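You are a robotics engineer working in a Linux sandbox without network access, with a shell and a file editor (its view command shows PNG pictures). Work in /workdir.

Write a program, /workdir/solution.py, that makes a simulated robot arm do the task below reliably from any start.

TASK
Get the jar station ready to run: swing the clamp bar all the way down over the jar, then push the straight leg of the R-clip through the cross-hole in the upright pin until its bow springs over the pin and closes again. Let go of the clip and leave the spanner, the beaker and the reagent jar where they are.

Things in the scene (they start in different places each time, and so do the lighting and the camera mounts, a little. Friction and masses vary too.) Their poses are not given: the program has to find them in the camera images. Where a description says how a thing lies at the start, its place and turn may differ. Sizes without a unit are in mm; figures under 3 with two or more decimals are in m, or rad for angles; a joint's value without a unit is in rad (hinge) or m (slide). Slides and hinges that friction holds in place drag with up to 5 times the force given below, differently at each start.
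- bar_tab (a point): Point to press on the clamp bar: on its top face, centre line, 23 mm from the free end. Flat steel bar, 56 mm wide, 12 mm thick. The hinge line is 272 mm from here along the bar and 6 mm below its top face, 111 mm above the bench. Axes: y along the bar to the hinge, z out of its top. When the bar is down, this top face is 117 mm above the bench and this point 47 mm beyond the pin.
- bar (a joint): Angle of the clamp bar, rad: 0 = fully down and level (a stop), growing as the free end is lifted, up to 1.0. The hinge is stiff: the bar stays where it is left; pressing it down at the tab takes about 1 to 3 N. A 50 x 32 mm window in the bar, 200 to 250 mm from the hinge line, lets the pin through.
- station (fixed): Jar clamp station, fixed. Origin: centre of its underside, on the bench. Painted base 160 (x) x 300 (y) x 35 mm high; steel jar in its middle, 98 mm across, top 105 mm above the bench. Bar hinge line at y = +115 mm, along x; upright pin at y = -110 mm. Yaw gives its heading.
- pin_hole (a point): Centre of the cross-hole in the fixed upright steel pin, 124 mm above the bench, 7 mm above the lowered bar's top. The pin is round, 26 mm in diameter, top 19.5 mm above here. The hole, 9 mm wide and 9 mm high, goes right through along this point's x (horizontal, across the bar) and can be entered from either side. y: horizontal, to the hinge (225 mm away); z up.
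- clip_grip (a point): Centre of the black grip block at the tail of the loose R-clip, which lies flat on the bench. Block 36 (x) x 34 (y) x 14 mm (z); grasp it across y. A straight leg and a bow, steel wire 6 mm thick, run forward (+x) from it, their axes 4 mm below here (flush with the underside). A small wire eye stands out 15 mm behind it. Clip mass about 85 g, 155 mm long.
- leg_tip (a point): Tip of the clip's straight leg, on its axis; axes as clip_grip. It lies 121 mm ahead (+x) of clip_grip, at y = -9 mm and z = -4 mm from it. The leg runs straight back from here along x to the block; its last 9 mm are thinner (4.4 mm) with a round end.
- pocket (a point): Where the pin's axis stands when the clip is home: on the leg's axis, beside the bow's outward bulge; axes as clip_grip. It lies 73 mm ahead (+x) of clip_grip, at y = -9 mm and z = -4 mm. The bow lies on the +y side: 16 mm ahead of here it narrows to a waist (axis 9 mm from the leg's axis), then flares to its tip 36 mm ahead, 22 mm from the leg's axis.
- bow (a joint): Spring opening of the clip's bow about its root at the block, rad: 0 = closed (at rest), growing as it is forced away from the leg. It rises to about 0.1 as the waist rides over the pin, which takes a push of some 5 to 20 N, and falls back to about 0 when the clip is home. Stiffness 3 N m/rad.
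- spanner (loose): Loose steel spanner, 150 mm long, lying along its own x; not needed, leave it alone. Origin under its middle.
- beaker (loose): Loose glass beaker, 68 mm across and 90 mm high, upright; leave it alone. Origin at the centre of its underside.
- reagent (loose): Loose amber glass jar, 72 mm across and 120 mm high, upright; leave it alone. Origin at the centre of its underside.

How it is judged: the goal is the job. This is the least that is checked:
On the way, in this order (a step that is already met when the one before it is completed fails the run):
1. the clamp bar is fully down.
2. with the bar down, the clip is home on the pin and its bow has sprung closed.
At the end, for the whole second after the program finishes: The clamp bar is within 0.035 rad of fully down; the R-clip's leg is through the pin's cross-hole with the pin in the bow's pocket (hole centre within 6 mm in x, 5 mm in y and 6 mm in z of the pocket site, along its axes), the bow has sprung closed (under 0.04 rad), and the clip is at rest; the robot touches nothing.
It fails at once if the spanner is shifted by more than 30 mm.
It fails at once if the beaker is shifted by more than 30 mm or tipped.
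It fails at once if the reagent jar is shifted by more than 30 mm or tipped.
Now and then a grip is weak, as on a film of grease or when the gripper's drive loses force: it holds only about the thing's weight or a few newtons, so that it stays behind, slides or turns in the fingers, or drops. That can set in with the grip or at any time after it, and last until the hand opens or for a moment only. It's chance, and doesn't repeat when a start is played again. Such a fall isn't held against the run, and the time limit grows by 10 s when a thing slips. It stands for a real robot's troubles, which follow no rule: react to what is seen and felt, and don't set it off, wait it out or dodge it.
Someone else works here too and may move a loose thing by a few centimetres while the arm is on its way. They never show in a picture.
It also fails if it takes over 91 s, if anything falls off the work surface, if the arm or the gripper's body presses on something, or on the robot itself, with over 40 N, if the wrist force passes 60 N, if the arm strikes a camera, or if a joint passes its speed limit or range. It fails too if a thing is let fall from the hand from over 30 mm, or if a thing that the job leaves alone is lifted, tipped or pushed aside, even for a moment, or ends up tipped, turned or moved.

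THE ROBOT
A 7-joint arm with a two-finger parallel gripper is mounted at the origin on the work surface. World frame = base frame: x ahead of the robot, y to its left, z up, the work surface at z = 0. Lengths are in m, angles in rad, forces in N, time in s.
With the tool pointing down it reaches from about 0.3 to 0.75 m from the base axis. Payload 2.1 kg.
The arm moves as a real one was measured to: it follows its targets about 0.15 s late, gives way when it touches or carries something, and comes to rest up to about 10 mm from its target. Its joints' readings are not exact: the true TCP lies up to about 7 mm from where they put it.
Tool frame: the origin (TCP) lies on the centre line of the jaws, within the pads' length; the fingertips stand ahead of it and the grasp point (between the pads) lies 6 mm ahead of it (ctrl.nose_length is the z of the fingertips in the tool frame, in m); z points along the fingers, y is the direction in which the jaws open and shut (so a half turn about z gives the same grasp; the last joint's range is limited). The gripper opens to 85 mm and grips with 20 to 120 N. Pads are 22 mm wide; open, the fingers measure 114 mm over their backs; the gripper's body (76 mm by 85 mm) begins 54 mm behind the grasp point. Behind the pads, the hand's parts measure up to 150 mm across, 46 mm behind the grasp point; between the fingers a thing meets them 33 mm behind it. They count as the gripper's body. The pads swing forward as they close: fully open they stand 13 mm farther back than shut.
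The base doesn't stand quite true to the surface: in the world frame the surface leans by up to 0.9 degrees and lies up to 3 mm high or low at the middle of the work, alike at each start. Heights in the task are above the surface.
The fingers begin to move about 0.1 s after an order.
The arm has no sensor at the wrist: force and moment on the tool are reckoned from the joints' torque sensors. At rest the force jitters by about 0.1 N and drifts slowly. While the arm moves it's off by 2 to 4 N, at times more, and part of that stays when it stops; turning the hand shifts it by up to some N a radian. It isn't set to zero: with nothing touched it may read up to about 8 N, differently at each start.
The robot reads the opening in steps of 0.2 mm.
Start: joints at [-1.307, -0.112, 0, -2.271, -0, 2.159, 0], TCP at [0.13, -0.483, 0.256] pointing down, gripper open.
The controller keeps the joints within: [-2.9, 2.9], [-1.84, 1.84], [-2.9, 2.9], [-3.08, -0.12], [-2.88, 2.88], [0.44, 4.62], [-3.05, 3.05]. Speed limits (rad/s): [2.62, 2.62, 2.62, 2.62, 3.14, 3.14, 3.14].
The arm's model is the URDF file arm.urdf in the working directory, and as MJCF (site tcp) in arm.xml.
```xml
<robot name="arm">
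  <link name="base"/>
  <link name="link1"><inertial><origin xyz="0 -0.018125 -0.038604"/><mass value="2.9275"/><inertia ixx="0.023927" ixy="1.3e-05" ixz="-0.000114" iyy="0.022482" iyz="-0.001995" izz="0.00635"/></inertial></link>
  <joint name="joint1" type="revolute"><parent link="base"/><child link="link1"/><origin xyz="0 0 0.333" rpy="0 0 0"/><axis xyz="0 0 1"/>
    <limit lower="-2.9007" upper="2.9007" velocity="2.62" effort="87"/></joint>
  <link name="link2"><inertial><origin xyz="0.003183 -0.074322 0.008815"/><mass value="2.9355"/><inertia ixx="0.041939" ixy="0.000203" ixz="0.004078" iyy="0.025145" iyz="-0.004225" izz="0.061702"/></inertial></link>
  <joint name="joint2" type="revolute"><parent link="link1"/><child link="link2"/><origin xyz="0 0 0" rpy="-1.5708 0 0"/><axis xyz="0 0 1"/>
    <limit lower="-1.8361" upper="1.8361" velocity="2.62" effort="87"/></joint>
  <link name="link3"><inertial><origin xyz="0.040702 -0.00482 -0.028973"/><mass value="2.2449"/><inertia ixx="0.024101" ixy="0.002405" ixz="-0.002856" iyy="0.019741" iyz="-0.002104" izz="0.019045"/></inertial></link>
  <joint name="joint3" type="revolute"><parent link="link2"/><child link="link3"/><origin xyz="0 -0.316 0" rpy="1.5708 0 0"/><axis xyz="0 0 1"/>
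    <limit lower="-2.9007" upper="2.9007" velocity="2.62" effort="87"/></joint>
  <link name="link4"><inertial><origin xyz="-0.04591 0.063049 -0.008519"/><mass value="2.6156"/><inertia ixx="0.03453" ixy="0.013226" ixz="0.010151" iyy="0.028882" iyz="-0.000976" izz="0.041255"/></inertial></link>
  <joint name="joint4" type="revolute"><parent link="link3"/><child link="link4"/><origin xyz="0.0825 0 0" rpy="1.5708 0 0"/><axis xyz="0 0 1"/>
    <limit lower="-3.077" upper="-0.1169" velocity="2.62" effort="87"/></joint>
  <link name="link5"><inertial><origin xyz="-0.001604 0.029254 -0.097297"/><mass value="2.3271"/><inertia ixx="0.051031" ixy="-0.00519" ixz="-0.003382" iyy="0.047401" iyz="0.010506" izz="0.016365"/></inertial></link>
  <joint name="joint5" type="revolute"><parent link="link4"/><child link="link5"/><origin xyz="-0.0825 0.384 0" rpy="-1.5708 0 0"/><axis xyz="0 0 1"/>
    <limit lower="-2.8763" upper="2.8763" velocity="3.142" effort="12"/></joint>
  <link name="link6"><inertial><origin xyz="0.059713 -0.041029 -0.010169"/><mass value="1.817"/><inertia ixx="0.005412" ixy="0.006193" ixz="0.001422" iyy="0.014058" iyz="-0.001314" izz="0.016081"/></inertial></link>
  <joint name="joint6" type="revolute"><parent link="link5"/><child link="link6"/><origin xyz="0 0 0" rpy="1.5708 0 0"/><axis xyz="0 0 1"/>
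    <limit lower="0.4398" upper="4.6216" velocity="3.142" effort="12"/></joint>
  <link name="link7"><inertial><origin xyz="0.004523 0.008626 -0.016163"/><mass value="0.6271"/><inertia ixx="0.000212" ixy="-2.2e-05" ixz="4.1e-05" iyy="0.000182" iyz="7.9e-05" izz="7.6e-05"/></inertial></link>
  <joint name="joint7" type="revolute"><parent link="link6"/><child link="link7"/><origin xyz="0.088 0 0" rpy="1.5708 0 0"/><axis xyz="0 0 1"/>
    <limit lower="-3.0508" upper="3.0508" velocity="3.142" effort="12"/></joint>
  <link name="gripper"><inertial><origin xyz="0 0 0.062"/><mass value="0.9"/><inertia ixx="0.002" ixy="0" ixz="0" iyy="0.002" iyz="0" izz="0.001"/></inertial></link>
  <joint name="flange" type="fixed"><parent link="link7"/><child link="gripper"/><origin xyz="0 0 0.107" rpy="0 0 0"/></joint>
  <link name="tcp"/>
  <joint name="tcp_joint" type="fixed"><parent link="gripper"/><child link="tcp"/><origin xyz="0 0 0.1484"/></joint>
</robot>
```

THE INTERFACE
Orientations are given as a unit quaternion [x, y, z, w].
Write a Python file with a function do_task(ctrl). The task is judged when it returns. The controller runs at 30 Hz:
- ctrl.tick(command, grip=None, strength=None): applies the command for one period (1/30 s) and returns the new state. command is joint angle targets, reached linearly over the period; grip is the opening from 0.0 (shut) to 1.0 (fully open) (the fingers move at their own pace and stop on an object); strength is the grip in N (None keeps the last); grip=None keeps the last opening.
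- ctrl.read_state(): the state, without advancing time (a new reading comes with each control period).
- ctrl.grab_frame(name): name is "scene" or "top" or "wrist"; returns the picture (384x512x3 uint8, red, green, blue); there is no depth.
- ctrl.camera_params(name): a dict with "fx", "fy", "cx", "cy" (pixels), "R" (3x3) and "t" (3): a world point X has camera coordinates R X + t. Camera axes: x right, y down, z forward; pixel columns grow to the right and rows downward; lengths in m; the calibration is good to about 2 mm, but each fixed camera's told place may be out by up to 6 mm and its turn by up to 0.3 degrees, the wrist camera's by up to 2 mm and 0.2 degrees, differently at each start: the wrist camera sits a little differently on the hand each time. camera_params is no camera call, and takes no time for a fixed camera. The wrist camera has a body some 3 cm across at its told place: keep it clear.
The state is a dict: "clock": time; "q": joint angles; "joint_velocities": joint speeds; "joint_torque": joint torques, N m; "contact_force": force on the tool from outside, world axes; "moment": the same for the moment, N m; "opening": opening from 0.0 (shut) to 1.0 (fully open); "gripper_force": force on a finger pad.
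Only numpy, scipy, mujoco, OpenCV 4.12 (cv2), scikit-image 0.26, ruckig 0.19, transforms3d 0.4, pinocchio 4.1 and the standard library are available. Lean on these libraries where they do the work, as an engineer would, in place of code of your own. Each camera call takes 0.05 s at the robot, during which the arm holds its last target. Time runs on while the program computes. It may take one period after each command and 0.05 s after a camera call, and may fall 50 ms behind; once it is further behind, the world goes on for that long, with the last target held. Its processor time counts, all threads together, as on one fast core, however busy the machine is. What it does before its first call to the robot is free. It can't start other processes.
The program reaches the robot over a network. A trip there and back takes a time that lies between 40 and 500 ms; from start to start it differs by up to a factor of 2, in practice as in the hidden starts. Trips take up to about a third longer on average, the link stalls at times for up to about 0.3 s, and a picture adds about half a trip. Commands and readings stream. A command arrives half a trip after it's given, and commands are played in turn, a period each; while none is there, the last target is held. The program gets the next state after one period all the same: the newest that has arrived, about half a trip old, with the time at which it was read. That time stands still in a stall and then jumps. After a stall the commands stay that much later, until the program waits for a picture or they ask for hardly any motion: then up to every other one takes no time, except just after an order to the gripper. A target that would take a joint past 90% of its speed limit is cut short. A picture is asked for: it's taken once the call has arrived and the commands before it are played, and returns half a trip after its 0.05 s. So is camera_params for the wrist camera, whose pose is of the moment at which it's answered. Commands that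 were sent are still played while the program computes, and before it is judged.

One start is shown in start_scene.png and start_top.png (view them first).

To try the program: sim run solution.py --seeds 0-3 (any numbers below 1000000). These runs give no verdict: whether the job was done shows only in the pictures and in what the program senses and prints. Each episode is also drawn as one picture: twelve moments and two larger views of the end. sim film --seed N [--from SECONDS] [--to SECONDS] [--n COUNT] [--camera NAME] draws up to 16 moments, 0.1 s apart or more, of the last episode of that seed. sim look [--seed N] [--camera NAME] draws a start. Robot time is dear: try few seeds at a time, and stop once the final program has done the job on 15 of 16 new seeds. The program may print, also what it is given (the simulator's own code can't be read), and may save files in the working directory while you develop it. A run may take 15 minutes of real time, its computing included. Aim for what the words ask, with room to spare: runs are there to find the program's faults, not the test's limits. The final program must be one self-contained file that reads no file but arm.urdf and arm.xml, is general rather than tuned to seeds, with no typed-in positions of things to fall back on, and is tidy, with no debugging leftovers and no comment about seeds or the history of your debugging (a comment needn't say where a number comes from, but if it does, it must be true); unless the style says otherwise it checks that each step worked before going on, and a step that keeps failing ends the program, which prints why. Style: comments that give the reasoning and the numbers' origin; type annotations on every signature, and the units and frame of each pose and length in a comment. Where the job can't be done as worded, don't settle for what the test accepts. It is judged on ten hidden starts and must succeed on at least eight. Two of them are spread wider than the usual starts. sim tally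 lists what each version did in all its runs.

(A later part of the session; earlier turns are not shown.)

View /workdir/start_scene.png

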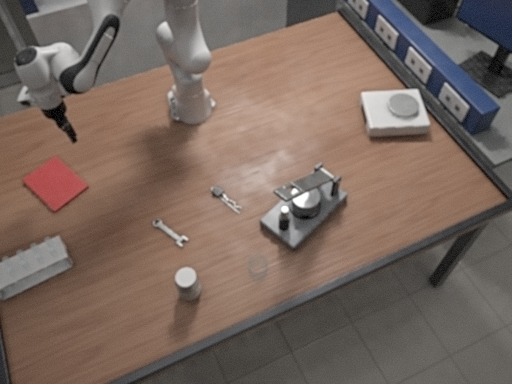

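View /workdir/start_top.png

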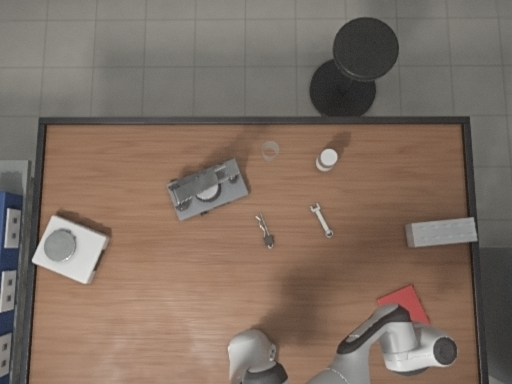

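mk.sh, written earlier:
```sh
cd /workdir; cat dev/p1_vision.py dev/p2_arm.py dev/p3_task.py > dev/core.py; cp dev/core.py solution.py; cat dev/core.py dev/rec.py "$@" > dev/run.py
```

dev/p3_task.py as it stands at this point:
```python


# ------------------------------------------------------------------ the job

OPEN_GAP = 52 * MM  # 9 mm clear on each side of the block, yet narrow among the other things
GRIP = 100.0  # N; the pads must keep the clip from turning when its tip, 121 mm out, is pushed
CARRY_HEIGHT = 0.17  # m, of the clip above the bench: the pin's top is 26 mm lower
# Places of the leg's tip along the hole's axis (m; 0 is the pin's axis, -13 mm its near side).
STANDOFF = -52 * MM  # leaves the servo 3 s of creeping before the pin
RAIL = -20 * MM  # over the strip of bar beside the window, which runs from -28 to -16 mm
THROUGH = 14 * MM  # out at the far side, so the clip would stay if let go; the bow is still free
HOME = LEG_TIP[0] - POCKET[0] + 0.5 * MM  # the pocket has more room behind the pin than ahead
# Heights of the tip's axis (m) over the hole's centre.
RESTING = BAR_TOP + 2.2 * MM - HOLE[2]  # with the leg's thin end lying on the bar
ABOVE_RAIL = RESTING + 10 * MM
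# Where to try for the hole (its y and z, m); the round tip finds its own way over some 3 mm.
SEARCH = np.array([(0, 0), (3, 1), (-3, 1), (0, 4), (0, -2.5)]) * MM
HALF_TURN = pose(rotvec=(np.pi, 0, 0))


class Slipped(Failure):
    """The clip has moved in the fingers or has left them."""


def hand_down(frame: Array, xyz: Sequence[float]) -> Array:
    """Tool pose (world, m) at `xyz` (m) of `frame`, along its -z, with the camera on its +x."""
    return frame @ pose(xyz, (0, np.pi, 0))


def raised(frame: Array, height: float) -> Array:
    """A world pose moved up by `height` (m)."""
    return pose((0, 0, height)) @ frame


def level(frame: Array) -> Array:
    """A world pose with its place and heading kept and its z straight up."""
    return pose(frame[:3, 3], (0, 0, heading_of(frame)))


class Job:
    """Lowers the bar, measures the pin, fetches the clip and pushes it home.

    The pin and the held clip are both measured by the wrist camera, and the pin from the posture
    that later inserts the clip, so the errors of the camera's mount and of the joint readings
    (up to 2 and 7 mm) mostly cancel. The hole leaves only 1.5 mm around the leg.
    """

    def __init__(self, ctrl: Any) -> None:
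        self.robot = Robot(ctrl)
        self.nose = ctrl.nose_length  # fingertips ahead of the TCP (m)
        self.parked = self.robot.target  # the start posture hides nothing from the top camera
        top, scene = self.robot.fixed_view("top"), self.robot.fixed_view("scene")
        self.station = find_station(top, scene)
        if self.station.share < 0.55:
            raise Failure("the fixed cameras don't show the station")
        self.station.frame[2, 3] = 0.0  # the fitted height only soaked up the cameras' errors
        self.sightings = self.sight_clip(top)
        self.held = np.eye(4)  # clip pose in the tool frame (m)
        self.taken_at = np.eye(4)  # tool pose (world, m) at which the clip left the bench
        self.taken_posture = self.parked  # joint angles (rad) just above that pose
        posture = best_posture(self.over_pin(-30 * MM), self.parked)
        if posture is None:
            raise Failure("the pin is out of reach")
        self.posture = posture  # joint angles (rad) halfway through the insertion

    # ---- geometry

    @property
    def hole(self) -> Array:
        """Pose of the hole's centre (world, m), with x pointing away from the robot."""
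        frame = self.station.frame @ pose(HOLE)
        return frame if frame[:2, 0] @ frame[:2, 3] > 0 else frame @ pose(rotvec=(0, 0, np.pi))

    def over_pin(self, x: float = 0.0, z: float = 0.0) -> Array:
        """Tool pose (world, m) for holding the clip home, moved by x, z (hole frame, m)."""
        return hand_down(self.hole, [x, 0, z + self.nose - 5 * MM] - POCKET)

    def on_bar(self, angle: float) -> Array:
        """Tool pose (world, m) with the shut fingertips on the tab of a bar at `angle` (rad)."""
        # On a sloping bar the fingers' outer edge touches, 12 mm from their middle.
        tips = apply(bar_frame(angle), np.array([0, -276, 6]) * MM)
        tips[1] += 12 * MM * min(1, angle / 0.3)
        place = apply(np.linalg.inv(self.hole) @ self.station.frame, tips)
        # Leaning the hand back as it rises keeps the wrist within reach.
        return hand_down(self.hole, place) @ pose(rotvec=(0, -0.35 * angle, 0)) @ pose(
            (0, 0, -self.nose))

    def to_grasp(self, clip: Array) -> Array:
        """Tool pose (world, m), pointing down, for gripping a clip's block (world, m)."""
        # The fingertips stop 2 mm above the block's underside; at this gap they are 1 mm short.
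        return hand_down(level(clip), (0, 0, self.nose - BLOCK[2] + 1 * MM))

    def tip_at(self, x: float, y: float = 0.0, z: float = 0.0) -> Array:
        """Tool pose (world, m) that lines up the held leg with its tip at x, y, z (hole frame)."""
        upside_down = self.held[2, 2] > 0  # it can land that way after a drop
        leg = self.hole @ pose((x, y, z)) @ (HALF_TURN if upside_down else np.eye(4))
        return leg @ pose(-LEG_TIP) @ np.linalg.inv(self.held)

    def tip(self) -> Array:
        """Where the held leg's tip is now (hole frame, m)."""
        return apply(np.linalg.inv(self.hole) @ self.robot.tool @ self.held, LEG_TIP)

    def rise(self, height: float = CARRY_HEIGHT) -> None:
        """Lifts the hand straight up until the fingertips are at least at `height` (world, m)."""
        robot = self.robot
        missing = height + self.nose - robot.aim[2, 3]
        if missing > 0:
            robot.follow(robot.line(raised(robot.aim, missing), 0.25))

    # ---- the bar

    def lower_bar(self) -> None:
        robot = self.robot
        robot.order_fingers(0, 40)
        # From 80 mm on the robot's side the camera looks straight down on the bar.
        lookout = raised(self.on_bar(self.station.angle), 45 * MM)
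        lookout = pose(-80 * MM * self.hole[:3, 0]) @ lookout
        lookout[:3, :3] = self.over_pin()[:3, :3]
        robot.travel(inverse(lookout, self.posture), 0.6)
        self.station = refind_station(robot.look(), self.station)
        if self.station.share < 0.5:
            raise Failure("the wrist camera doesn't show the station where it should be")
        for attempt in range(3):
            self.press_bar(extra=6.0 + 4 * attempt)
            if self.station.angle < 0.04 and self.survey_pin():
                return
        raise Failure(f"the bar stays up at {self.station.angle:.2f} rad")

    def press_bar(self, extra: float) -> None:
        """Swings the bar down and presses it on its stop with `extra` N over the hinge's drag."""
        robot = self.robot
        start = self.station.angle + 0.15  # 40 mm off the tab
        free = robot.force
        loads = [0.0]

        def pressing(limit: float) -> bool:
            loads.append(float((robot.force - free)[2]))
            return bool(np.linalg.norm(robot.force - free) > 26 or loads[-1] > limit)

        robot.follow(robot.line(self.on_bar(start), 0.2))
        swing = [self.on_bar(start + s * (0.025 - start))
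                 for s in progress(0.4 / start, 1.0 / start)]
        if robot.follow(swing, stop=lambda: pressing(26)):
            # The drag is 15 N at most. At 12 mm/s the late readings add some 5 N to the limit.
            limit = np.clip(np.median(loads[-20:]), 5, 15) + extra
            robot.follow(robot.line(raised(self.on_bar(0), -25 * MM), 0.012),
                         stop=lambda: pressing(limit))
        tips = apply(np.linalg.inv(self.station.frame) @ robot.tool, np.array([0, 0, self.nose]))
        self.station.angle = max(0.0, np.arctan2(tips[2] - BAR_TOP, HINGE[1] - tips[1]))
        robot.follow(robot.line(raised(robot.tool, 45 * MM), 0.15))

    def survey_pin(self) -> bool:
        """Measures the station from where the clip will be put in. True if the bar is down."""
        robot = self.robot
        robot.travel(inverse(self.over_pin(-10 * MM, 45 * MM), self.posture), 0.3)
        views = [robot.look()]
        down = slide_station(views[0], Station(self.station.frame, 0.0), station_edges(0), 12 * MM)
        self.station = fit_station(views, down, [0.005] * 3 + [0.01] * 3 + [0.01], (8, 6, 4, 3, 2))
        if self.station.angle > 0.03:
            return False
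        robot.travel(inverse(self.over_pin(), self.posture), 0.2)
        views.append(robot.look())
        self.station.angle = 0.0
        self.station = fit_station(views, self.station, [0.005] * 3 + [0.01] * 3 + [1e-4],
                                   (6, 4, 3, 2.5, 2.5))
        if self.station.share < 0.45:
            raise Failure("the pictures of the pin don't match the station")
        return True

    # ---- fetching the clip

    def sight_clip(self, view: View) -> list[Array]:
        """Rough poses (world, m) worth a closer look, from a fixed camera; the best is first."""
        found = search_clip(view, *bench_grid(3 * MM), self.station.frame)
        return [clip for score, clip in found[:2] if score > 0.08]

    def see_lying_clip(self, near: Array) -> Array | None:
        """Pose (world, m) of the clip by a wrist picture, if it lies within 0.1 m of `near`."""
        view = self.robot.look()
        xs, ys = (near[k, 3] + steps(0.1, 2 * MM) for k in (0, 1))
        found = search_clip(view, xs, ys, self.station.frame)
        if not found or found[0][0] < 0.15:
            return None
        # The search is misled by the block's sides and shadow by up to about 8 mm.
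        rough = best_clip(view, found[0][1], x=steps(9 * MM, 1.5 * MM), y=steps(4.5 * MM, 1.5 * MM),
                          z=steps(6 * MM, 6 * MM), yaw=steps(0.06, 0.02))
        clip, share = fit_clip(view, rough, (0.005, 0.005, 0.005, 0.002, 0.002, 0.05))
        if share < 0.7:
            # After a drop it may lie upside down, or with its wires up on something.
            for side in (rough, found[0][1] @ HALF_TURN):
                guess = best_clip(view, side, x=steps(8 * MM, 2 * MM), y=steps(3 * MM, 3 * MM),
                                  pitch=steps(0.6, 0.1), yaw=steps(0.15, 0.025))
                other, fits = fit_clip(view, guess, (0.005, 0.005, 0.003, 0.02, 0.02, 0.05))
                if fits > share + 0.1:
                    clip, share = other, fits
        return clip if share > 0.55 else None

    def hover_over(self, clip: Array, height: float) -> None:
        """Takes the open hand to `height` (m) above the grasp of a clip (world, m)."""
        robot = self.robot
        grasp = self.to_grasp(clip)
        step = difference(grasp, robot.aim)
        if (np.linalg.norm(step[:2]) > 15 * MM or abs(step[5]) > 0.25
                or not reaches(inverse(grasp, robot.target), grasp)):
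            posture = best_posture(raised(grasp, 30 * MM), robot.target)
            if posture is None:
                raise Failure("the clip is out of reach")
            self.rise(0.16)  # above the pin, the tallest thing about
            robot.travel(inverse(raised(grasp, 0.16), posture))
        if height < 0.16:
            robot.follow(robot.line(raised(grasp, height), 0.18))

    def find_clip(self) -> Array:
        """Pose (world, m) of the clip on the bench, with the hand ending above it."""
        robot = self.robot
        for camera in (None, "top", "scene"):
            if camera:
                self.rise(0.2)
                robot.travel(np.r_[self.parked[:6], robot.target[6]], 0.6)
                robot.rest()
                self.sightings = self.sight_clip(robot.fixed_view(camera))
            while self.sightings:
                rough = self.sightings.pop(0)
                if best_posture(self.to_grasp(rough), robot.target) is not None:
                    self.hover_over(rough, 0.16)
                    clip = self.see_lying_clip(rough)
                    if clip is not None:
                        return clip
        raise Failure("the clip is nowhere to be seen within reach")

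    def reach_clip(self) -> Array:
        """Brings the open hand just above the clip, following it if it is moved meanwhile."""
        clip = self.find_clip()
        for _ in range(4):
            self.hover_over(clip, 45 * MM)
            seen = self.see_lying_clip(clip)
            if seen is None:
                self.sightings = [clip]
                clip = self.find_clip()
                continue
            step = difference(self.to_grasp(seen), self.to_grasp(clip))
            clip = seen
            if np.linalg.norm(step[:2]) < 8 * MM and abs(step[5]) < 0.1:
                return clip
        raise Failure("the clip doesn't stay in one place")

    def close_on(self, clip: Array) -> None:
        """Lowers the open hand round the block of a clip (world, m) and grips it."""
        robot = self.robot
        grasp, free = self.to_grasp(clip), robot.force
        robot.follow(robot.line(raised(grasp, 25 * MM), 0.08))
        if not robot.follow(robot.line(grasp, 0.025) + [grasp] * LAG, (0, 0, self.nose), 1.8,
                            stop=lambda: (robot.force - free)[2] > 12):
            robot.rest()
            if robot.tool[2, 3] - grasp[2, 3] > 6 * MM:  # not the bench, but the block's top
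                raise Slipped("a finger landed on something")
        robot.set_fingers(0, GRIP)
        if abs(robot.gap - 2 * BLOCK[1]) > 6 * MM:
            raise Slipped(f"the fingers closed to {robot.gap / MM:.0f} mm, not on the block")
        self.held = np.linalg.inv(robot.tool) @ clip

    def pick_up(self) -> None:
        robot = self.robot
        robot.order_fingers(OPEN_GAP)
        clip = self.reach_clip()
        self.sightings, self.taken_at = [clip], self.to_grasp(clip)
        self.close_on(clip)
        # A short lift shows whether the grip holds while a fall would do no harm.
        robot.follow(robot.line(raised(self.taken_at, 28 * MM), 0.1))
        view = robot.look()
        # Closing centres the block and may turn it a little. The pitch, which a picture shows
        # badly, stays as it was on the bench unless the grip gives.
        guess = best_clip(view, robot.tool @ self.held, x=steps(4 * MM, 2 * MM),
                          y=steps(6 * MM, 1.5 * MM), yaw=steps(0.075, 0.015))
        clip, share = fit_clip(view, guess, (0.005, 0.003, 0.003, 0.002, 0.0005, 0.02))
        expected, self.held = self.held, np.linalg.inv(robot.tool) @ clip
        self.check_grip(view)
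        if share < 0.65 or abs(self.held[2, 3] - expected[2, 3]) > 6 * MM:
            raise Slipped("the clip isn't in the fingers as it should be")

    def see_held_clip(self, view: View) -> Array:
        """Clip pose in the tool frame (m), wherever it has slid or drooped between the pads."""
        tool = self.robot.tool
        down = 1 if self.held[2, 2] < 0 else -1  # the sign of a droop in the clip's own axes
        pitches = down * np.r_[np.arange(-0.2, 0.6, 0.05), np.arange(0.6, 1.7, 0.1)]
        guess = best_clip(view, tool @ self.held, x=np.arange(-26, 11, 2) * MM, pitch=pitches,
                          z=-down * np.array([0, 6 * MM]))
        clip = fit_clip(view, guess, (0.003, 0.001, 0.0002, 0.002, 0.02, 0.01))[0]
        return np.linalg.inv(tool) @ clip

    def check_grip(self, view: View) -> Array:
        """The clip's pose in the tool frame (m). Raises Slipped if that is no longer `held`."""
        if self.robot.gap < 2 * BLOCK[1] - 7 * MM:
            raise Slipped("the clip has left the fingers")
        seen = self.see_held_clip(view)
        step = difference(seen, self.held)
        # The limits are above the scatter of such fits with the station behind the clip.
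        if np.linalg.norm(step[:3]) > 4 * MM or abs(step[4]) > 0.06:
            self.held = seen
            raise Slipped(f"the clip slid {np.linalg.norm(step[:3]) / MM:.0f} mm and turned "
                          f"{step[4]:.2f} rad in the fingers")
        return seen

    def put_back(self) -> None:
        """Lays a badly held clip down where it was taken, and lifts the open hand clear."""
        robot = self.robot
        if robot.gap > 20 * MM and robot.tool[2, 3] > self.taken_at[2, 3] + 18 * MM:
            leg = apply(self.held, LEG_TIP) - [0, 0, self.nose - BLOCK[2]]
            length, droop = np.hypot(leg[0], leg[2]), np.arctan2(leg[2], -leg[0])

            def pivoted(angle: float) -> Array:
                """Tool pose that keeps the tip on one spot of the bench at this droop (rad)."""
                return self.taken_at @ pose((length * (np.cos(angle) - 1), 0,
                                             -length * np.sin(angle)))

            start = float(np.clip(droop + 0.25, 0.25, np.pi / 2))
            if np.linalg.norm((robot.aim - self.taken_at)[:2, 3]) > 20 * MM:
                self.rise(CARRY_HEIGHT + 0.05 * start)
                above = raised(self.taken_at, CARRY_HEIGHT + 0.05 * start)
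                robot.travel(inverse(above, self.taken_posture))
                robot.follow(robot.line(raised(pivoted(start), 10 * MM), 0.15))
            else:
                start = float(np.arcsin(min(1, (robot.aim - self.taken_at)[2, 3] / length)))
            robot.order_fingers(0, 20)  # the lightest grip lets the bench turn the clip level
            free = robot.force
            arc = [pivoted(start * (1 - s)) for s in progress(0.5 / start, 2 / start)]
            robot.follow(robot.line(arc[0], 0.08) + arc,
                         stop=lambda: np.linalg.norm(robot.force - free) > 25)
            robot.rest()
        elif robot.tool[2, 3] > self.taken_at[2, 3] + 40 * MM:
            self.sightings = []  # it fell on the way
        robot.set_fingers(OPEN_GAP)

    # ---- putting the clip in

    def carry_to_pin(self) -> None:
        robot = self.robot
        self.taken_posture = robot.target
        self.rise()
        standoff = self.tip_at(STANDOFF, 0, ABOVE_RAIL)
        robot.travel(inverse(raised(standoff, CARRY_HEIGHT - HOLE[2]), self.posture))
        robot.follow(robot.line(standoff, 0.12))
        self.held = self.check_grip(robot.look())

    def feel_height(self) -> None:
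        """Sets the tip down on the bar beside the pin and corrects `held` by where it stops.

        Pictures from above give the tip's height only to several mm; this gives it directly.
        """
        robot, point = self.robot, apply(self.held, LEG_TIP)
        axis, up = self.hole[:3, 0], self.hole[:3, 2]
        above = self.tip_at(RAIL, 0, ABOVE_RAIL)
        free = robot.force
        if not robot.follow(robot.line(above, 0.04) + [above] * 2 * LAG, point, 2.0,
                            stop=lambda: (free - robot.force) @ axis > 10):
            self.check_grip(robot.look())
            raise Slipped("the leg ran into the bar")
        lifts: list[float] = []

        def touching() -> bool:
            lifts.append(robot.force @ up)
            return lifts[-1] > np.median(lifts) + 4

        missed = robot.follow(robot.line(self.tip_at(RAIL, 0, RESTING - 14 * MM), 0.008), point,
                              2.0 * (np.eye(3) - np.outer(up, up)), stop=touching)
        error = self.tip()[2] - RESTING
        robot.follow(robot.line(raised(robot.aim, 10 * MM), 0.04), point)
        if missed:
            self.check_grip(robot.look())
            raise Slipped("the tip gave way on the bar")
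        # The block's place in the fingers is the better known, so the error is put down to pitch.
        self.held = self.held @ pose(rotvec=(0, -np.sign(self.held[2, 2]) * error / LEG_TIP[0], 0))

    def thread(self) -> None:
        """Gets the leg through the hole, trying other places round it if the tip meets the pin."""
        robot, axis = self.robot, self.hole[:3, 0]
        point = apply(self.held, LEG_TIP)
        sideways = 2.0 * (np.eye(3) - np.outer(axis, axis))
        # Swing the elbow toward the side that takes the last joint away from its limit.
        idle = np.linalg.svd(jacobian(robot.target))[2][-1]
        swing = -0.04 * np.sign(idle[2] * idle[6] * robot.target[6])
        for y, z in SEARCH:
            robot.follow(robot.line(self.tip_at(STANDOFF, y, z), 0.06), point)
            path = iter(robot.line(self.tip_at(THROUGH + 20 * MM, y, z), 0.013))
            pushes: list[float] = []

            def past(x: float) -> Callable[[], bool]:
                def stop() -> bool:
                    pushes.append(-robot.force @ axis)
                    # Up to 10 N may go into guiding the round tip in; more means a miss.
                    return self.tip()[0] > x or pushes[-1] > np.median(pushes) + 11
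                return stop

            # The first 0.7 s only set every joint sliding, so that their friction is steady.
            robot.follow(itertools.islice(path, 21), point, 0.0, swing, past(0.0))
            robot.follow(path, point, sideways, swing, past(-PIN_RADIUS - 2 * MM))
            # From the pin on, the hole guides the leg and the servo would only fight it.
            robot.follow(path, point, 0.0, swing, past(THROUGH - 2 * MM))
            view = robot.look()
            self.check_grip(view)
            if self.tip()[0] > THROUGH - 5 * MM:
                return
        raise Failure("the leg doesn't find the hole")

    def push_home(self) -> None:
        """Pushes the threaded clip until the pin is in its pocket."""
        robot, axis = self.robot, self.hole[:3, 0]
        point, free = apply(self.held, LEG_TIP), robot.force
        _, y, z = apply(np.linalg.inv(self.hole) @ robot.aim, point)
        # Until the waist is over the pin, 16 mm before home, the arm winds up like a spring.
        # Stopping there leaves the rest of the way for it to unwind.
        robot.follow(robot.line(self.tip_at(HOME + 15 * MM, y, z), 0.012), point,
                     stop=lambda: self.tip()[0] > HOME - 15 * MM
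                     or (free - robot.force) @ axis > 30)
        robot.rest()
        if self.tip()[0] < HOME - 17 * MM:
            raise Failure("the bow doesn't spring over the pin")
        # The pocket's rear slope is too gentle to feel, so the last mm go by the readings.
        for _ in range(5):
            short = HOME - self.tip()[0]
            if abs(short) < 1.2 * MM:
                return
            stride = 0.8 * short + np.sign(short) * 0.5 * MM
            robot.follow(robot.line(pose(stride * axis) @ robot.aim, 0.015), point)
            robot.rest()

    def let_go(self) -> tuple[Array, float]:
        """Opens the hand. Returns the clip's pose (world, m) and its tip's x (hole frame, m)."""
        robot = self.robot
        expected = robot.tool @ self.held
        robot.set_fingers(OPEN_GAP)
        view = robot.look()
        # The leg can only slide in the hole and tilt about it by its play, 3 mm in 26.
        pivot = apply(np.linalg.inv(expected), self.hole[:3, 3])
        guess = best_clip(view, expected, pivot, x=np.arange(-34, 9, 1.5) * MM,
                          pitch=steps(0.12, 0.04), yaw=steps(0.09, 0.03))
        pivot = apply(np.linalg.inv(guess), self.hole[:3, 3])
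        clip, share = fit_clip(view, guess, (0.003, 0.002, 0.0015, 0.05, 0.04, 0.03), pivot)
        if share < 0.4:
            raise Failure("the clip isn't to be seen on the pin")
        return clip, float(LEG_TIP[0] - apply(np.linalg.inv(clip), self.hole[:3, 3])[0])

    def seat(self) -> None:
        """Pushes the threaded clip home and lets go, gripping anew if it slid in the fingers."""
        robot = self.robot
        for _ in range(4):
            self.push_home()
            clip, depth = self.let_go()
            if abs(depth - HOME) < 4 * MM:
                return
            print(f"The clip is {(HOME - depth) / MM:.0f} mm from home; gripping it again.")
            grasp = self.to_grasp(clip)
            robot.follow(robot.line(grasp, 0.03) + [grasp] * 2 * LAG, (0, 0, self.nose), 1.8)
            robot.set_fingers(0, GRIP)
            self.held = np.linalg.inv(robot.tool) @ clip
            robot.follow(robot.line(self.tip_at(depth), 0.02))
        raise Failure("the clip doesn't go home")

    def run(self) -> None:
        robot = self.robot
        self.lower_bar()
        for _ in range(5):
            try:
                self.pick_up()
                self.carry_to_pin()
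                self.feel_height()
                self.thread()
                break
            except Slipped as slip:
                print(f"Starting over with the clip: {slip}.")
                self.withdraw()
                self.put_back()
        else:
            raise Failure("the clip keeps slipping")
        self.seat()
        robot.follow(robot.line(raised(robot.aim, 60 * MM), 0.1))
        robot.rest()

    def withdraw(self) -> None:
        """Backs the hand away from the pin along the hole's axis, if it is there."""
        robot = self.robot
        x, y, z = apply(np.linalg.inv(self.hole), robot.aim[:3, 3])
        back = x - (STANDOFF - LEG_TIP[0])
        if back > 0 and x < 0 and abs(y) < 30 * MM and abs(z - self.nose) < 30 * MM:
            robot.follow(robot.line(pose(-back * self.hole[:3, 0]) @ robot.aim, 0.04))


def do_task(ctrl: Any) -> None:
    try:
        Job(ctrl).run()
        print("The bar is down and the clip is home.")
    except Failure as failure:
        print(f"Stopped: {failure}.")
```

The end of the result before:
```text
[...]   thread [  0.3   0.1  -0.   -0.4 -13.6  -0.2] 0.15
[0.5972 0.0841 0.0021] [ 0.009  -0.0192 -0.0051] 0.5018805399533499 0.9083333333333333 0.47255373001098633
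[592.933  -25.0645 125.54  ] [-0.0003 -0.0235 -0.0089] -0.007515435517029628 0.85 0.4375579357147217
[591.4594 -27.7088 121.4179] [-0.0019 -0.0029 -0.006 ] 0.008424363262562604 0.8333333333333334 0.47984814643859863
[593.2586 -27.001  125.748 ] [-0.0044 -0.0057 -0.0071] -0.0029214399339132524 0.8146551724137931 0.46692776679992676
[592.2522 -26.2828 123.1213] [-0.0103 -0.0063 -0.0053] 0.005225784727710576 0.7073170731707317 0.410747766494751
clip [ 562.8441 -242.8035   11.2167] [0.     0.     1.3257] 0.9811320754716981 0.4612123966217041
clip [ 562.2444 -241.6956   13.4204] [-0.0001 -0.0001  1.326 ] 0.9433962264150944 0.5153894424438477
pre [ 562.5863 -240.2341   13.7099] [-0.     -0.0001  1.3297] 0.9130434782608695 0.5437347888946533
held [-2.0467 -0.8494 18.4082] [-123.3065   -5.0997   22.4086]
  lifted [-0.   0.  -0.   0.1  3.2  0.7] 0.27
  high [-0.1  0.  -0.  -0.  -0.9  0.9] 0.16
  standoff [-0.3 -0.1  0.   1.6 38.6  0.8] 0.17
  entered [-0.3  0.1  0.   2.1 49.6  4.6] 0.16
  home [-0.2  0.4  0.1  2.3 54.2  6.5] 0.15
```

```bash
cd /workdir; python - <<'E'
s=open('dev/p3_task.py').read()
s=s.replace("        self.held = self.check_grip(robot.look())","        self.check_grip(robot.look())")
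s=s.replace('''    def check_grip(self, view: View) -> Array:
        """The clip's pose in the tool frame (m). Raises Slipped if that is no longer `held`."""''','''    def check_grip(self, view: View) -> None:
        """Raises Slipped, and updates `held`, unless the clip is where it was in the fingers."""''')
s=s.replace('''rad in the fingers")
        return seen
''','''rad in the fingers")
''')
s=s.replace("abs(step[4]) > 0.06","abs(step[4]) > 0.13").replace("RESTING + 10 * MM","RESTING + 11 * MM")
open('dev/p3_task.py','w').write(s)
E
sh dev/mk.sh dev/wig.py; sim run dev/run.py --seeds 0-1
```

```text
seed 0: ran (59.69 s, 0.41 s of it while the program computed)
  peaks (forces smoothed over 0.04 s; joint_speed as a share of its limit): {'wrist_N': 13.19, 'joint_speed': 0.71}
  printed:
      0.0 __init__ (array([0.633, 0.286]), 0.18, np.float64(0.76), 0.85, array([-0.8,  0.6,  1.1, -2.1, -0.6,  2.2, -2.6]))
      refind [0.643 0.277 0.001] [-0.001 -0.016  0.15 ] 0.79 0.93
     10.2 press_bar 0.011
     13.4 survey_pin (True, array([658.22 , 172.231, 123.747]), array([-0.024, -0.01 ,  0.157]), 0.72)
      [0.96] 17.7 see_lying_clip (array([ 642.211, -106.804,   11.127]), array([-0.   , -0.   ,  1.043]))
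      [0.91] 19.5 see_lying_clip (array([ 642.373, -104.665,   11.425]), array([-0.   , -0.   ,  1.045]))
     22.6 close_on [ 1.4  2.8 19.6] [6. 1. 0.] tip [-119.6   -6.2   23.9]
      [0.95]  [0.95] 23.9 see_held_clip [-1.  -1.3 19.4] [ 6. -1. 27.] tip [-122.2   -6.9   23.3] gap 31.2 100N tip [  36.4 -182.3  -99.5]
     23.9 pick_up [-1.  -1.3 19.4] [ 6.  1. 27.] tip [-122.2   -6.9   23.6]
      [0.96] 29.6 see_held_clip [-0.7 -1.2 19.4] [  7. -42.  29.] tip [-122.    -6.6   18.4] gap 31.2 100N tip [-59.2  -1.2   3.5]
     33.5 feel_height [-1.  -1.3 19.4] [ 6. 28. 27.] tip [-122.    -6.9   26.9]
      [0.82] 41.2 see_held_clip [-0.6 -1.1 19.5] [  7. -66.  23.] tip [-121.7   -7.4   15.5] gap 31.2 100N tip [16.6  1.2  0.3]
       wig [9.141 2.301 0.731] [-0.876  0.308 -4.453]
       wig [ 6.294  1.384 -3.193] [-1.391  0.59   1.562]
       wig [ 6.205  2.486 -2.203] [-1.306 -2.423  0.256]
       wig [ 6.915 -1.773 -2.267] [-2.506  4.563  0.91 ]
       CENTRE y 0.3567714932643137 z -1.230984310693994
     55.9 push_home [48.455 -1.029  0.73 ]
      [0.74] 56.9 let_go 47.9
    The bar is down and the clip is home.
    rec 3481
seed 1: ran (77.39 s, 0.56 s of it while the program computed)
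  peaks (forces smoothed over 0.04 s; joint_speed as a share of its limit): {'wrist_N': 22.43, 'joint_speed': 0.83}
  printed:
      0.0 __init__ (array([0.631, 0.164]), 0.23, np.float64(0.56), 0.89, array([ 1.2,  0.5, -1.2, -2.2,  0.6,  2.3,  2.6]))
      refind [0.642 0.148 0.001] [-0.01  -0.01   0.206] 0.57 0.85
      9.5 press_bar 0.008
     12.8 survey_pin (True, array([662.851,  43.103, 123.775]), array([-0.03 ,  0.002,  0.208]), 0.77)
      [0.99] 16.4 see_lying_clip (array([ 491.637, -382.902,   15.177]), array([0.   , 0.   , 2.804]))
      [0.92] 18.7 see_lying_clip (array([ 492.569, -381.14 ,   13.842]), array([ 0.   , -0.   ,  2.804]))
     21.8 close_on [-2.4 -2.2 18.7] [-3. -4.  1.] tip [-123.4  -11.1   22.2]
      [0.82]  [0.76] 23.2 see_held_clip [-0.9  0.2 22.9] [-4. 14. 18.] tip [-122.    -6.7   28.6] gap 30.9 103N tip [-345.5 -319.6 -111.7]
     23.2 pick_up [-0.2  0.4 22.8] [-3. -4. 17.] tip [-121.4   -6.6   26.4]
      [0.92] 28.0 see_held_clip [-0.8  0.4 22.8] [-4.  8. 15.] tip [-121.9   -6.8   27.8] gap 30.9 103N tip [-59.7  -1.6   0.8]
     33.0 feel_height [-0.2  0.4 22.8] [-4. 65. 17.] tip [-120.9   -6.6   34.6]
      [0.90] 40.0 see_held_clip [-0.9  0.4 22.8] [ -3. -31.   9.] tip [-122.    -7.6   23. ] gap 30.9 105N tip [-12.5   1.2  -4.2]
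      [0.88] 47.4 see_held_clip [-0.9  0.4 22.8] [ -3. -30.  11.] tip [-122.    -7.2   23.2] gap 30.9 104N tip [-12.6   4.1  -2.6]
      [0.67] 56.5 see_held_clip [-0.7  0.1 22.8] [-4. 13. 14.] tip [-121.8   -7.2   28.4] gap 30.9 104N tip [ 10.3 -12.4  -1. ]
       wig [ 10.391 -12.488   1.914] [ 2.021 -0.552 -6.681]
       wig [  9.494 -12.093  -2.36 ] [ 0.016 -3.312  0.198]
       wig [  9.772 -11.384  -1.58 ] [-2.922 -6.797 -0.579]
       wig [  9.738 -12.823  -0.947] [ 2.779  0.331 -2.384]
       CENTRE y -12.103592527951488 z -0.22319098034275553
     73.3 push_home [ 47.134 -11.8    -0.871]
      [0.63] 74.5 let_go 46.8
    The bar is down and the clip is home.
    rec 248321
seed 0 drawn, picture: /workdir/pics/film_25_0.png
seed 1 drawn, picture: /workdir/pics/film_25_1.png
2 run
```

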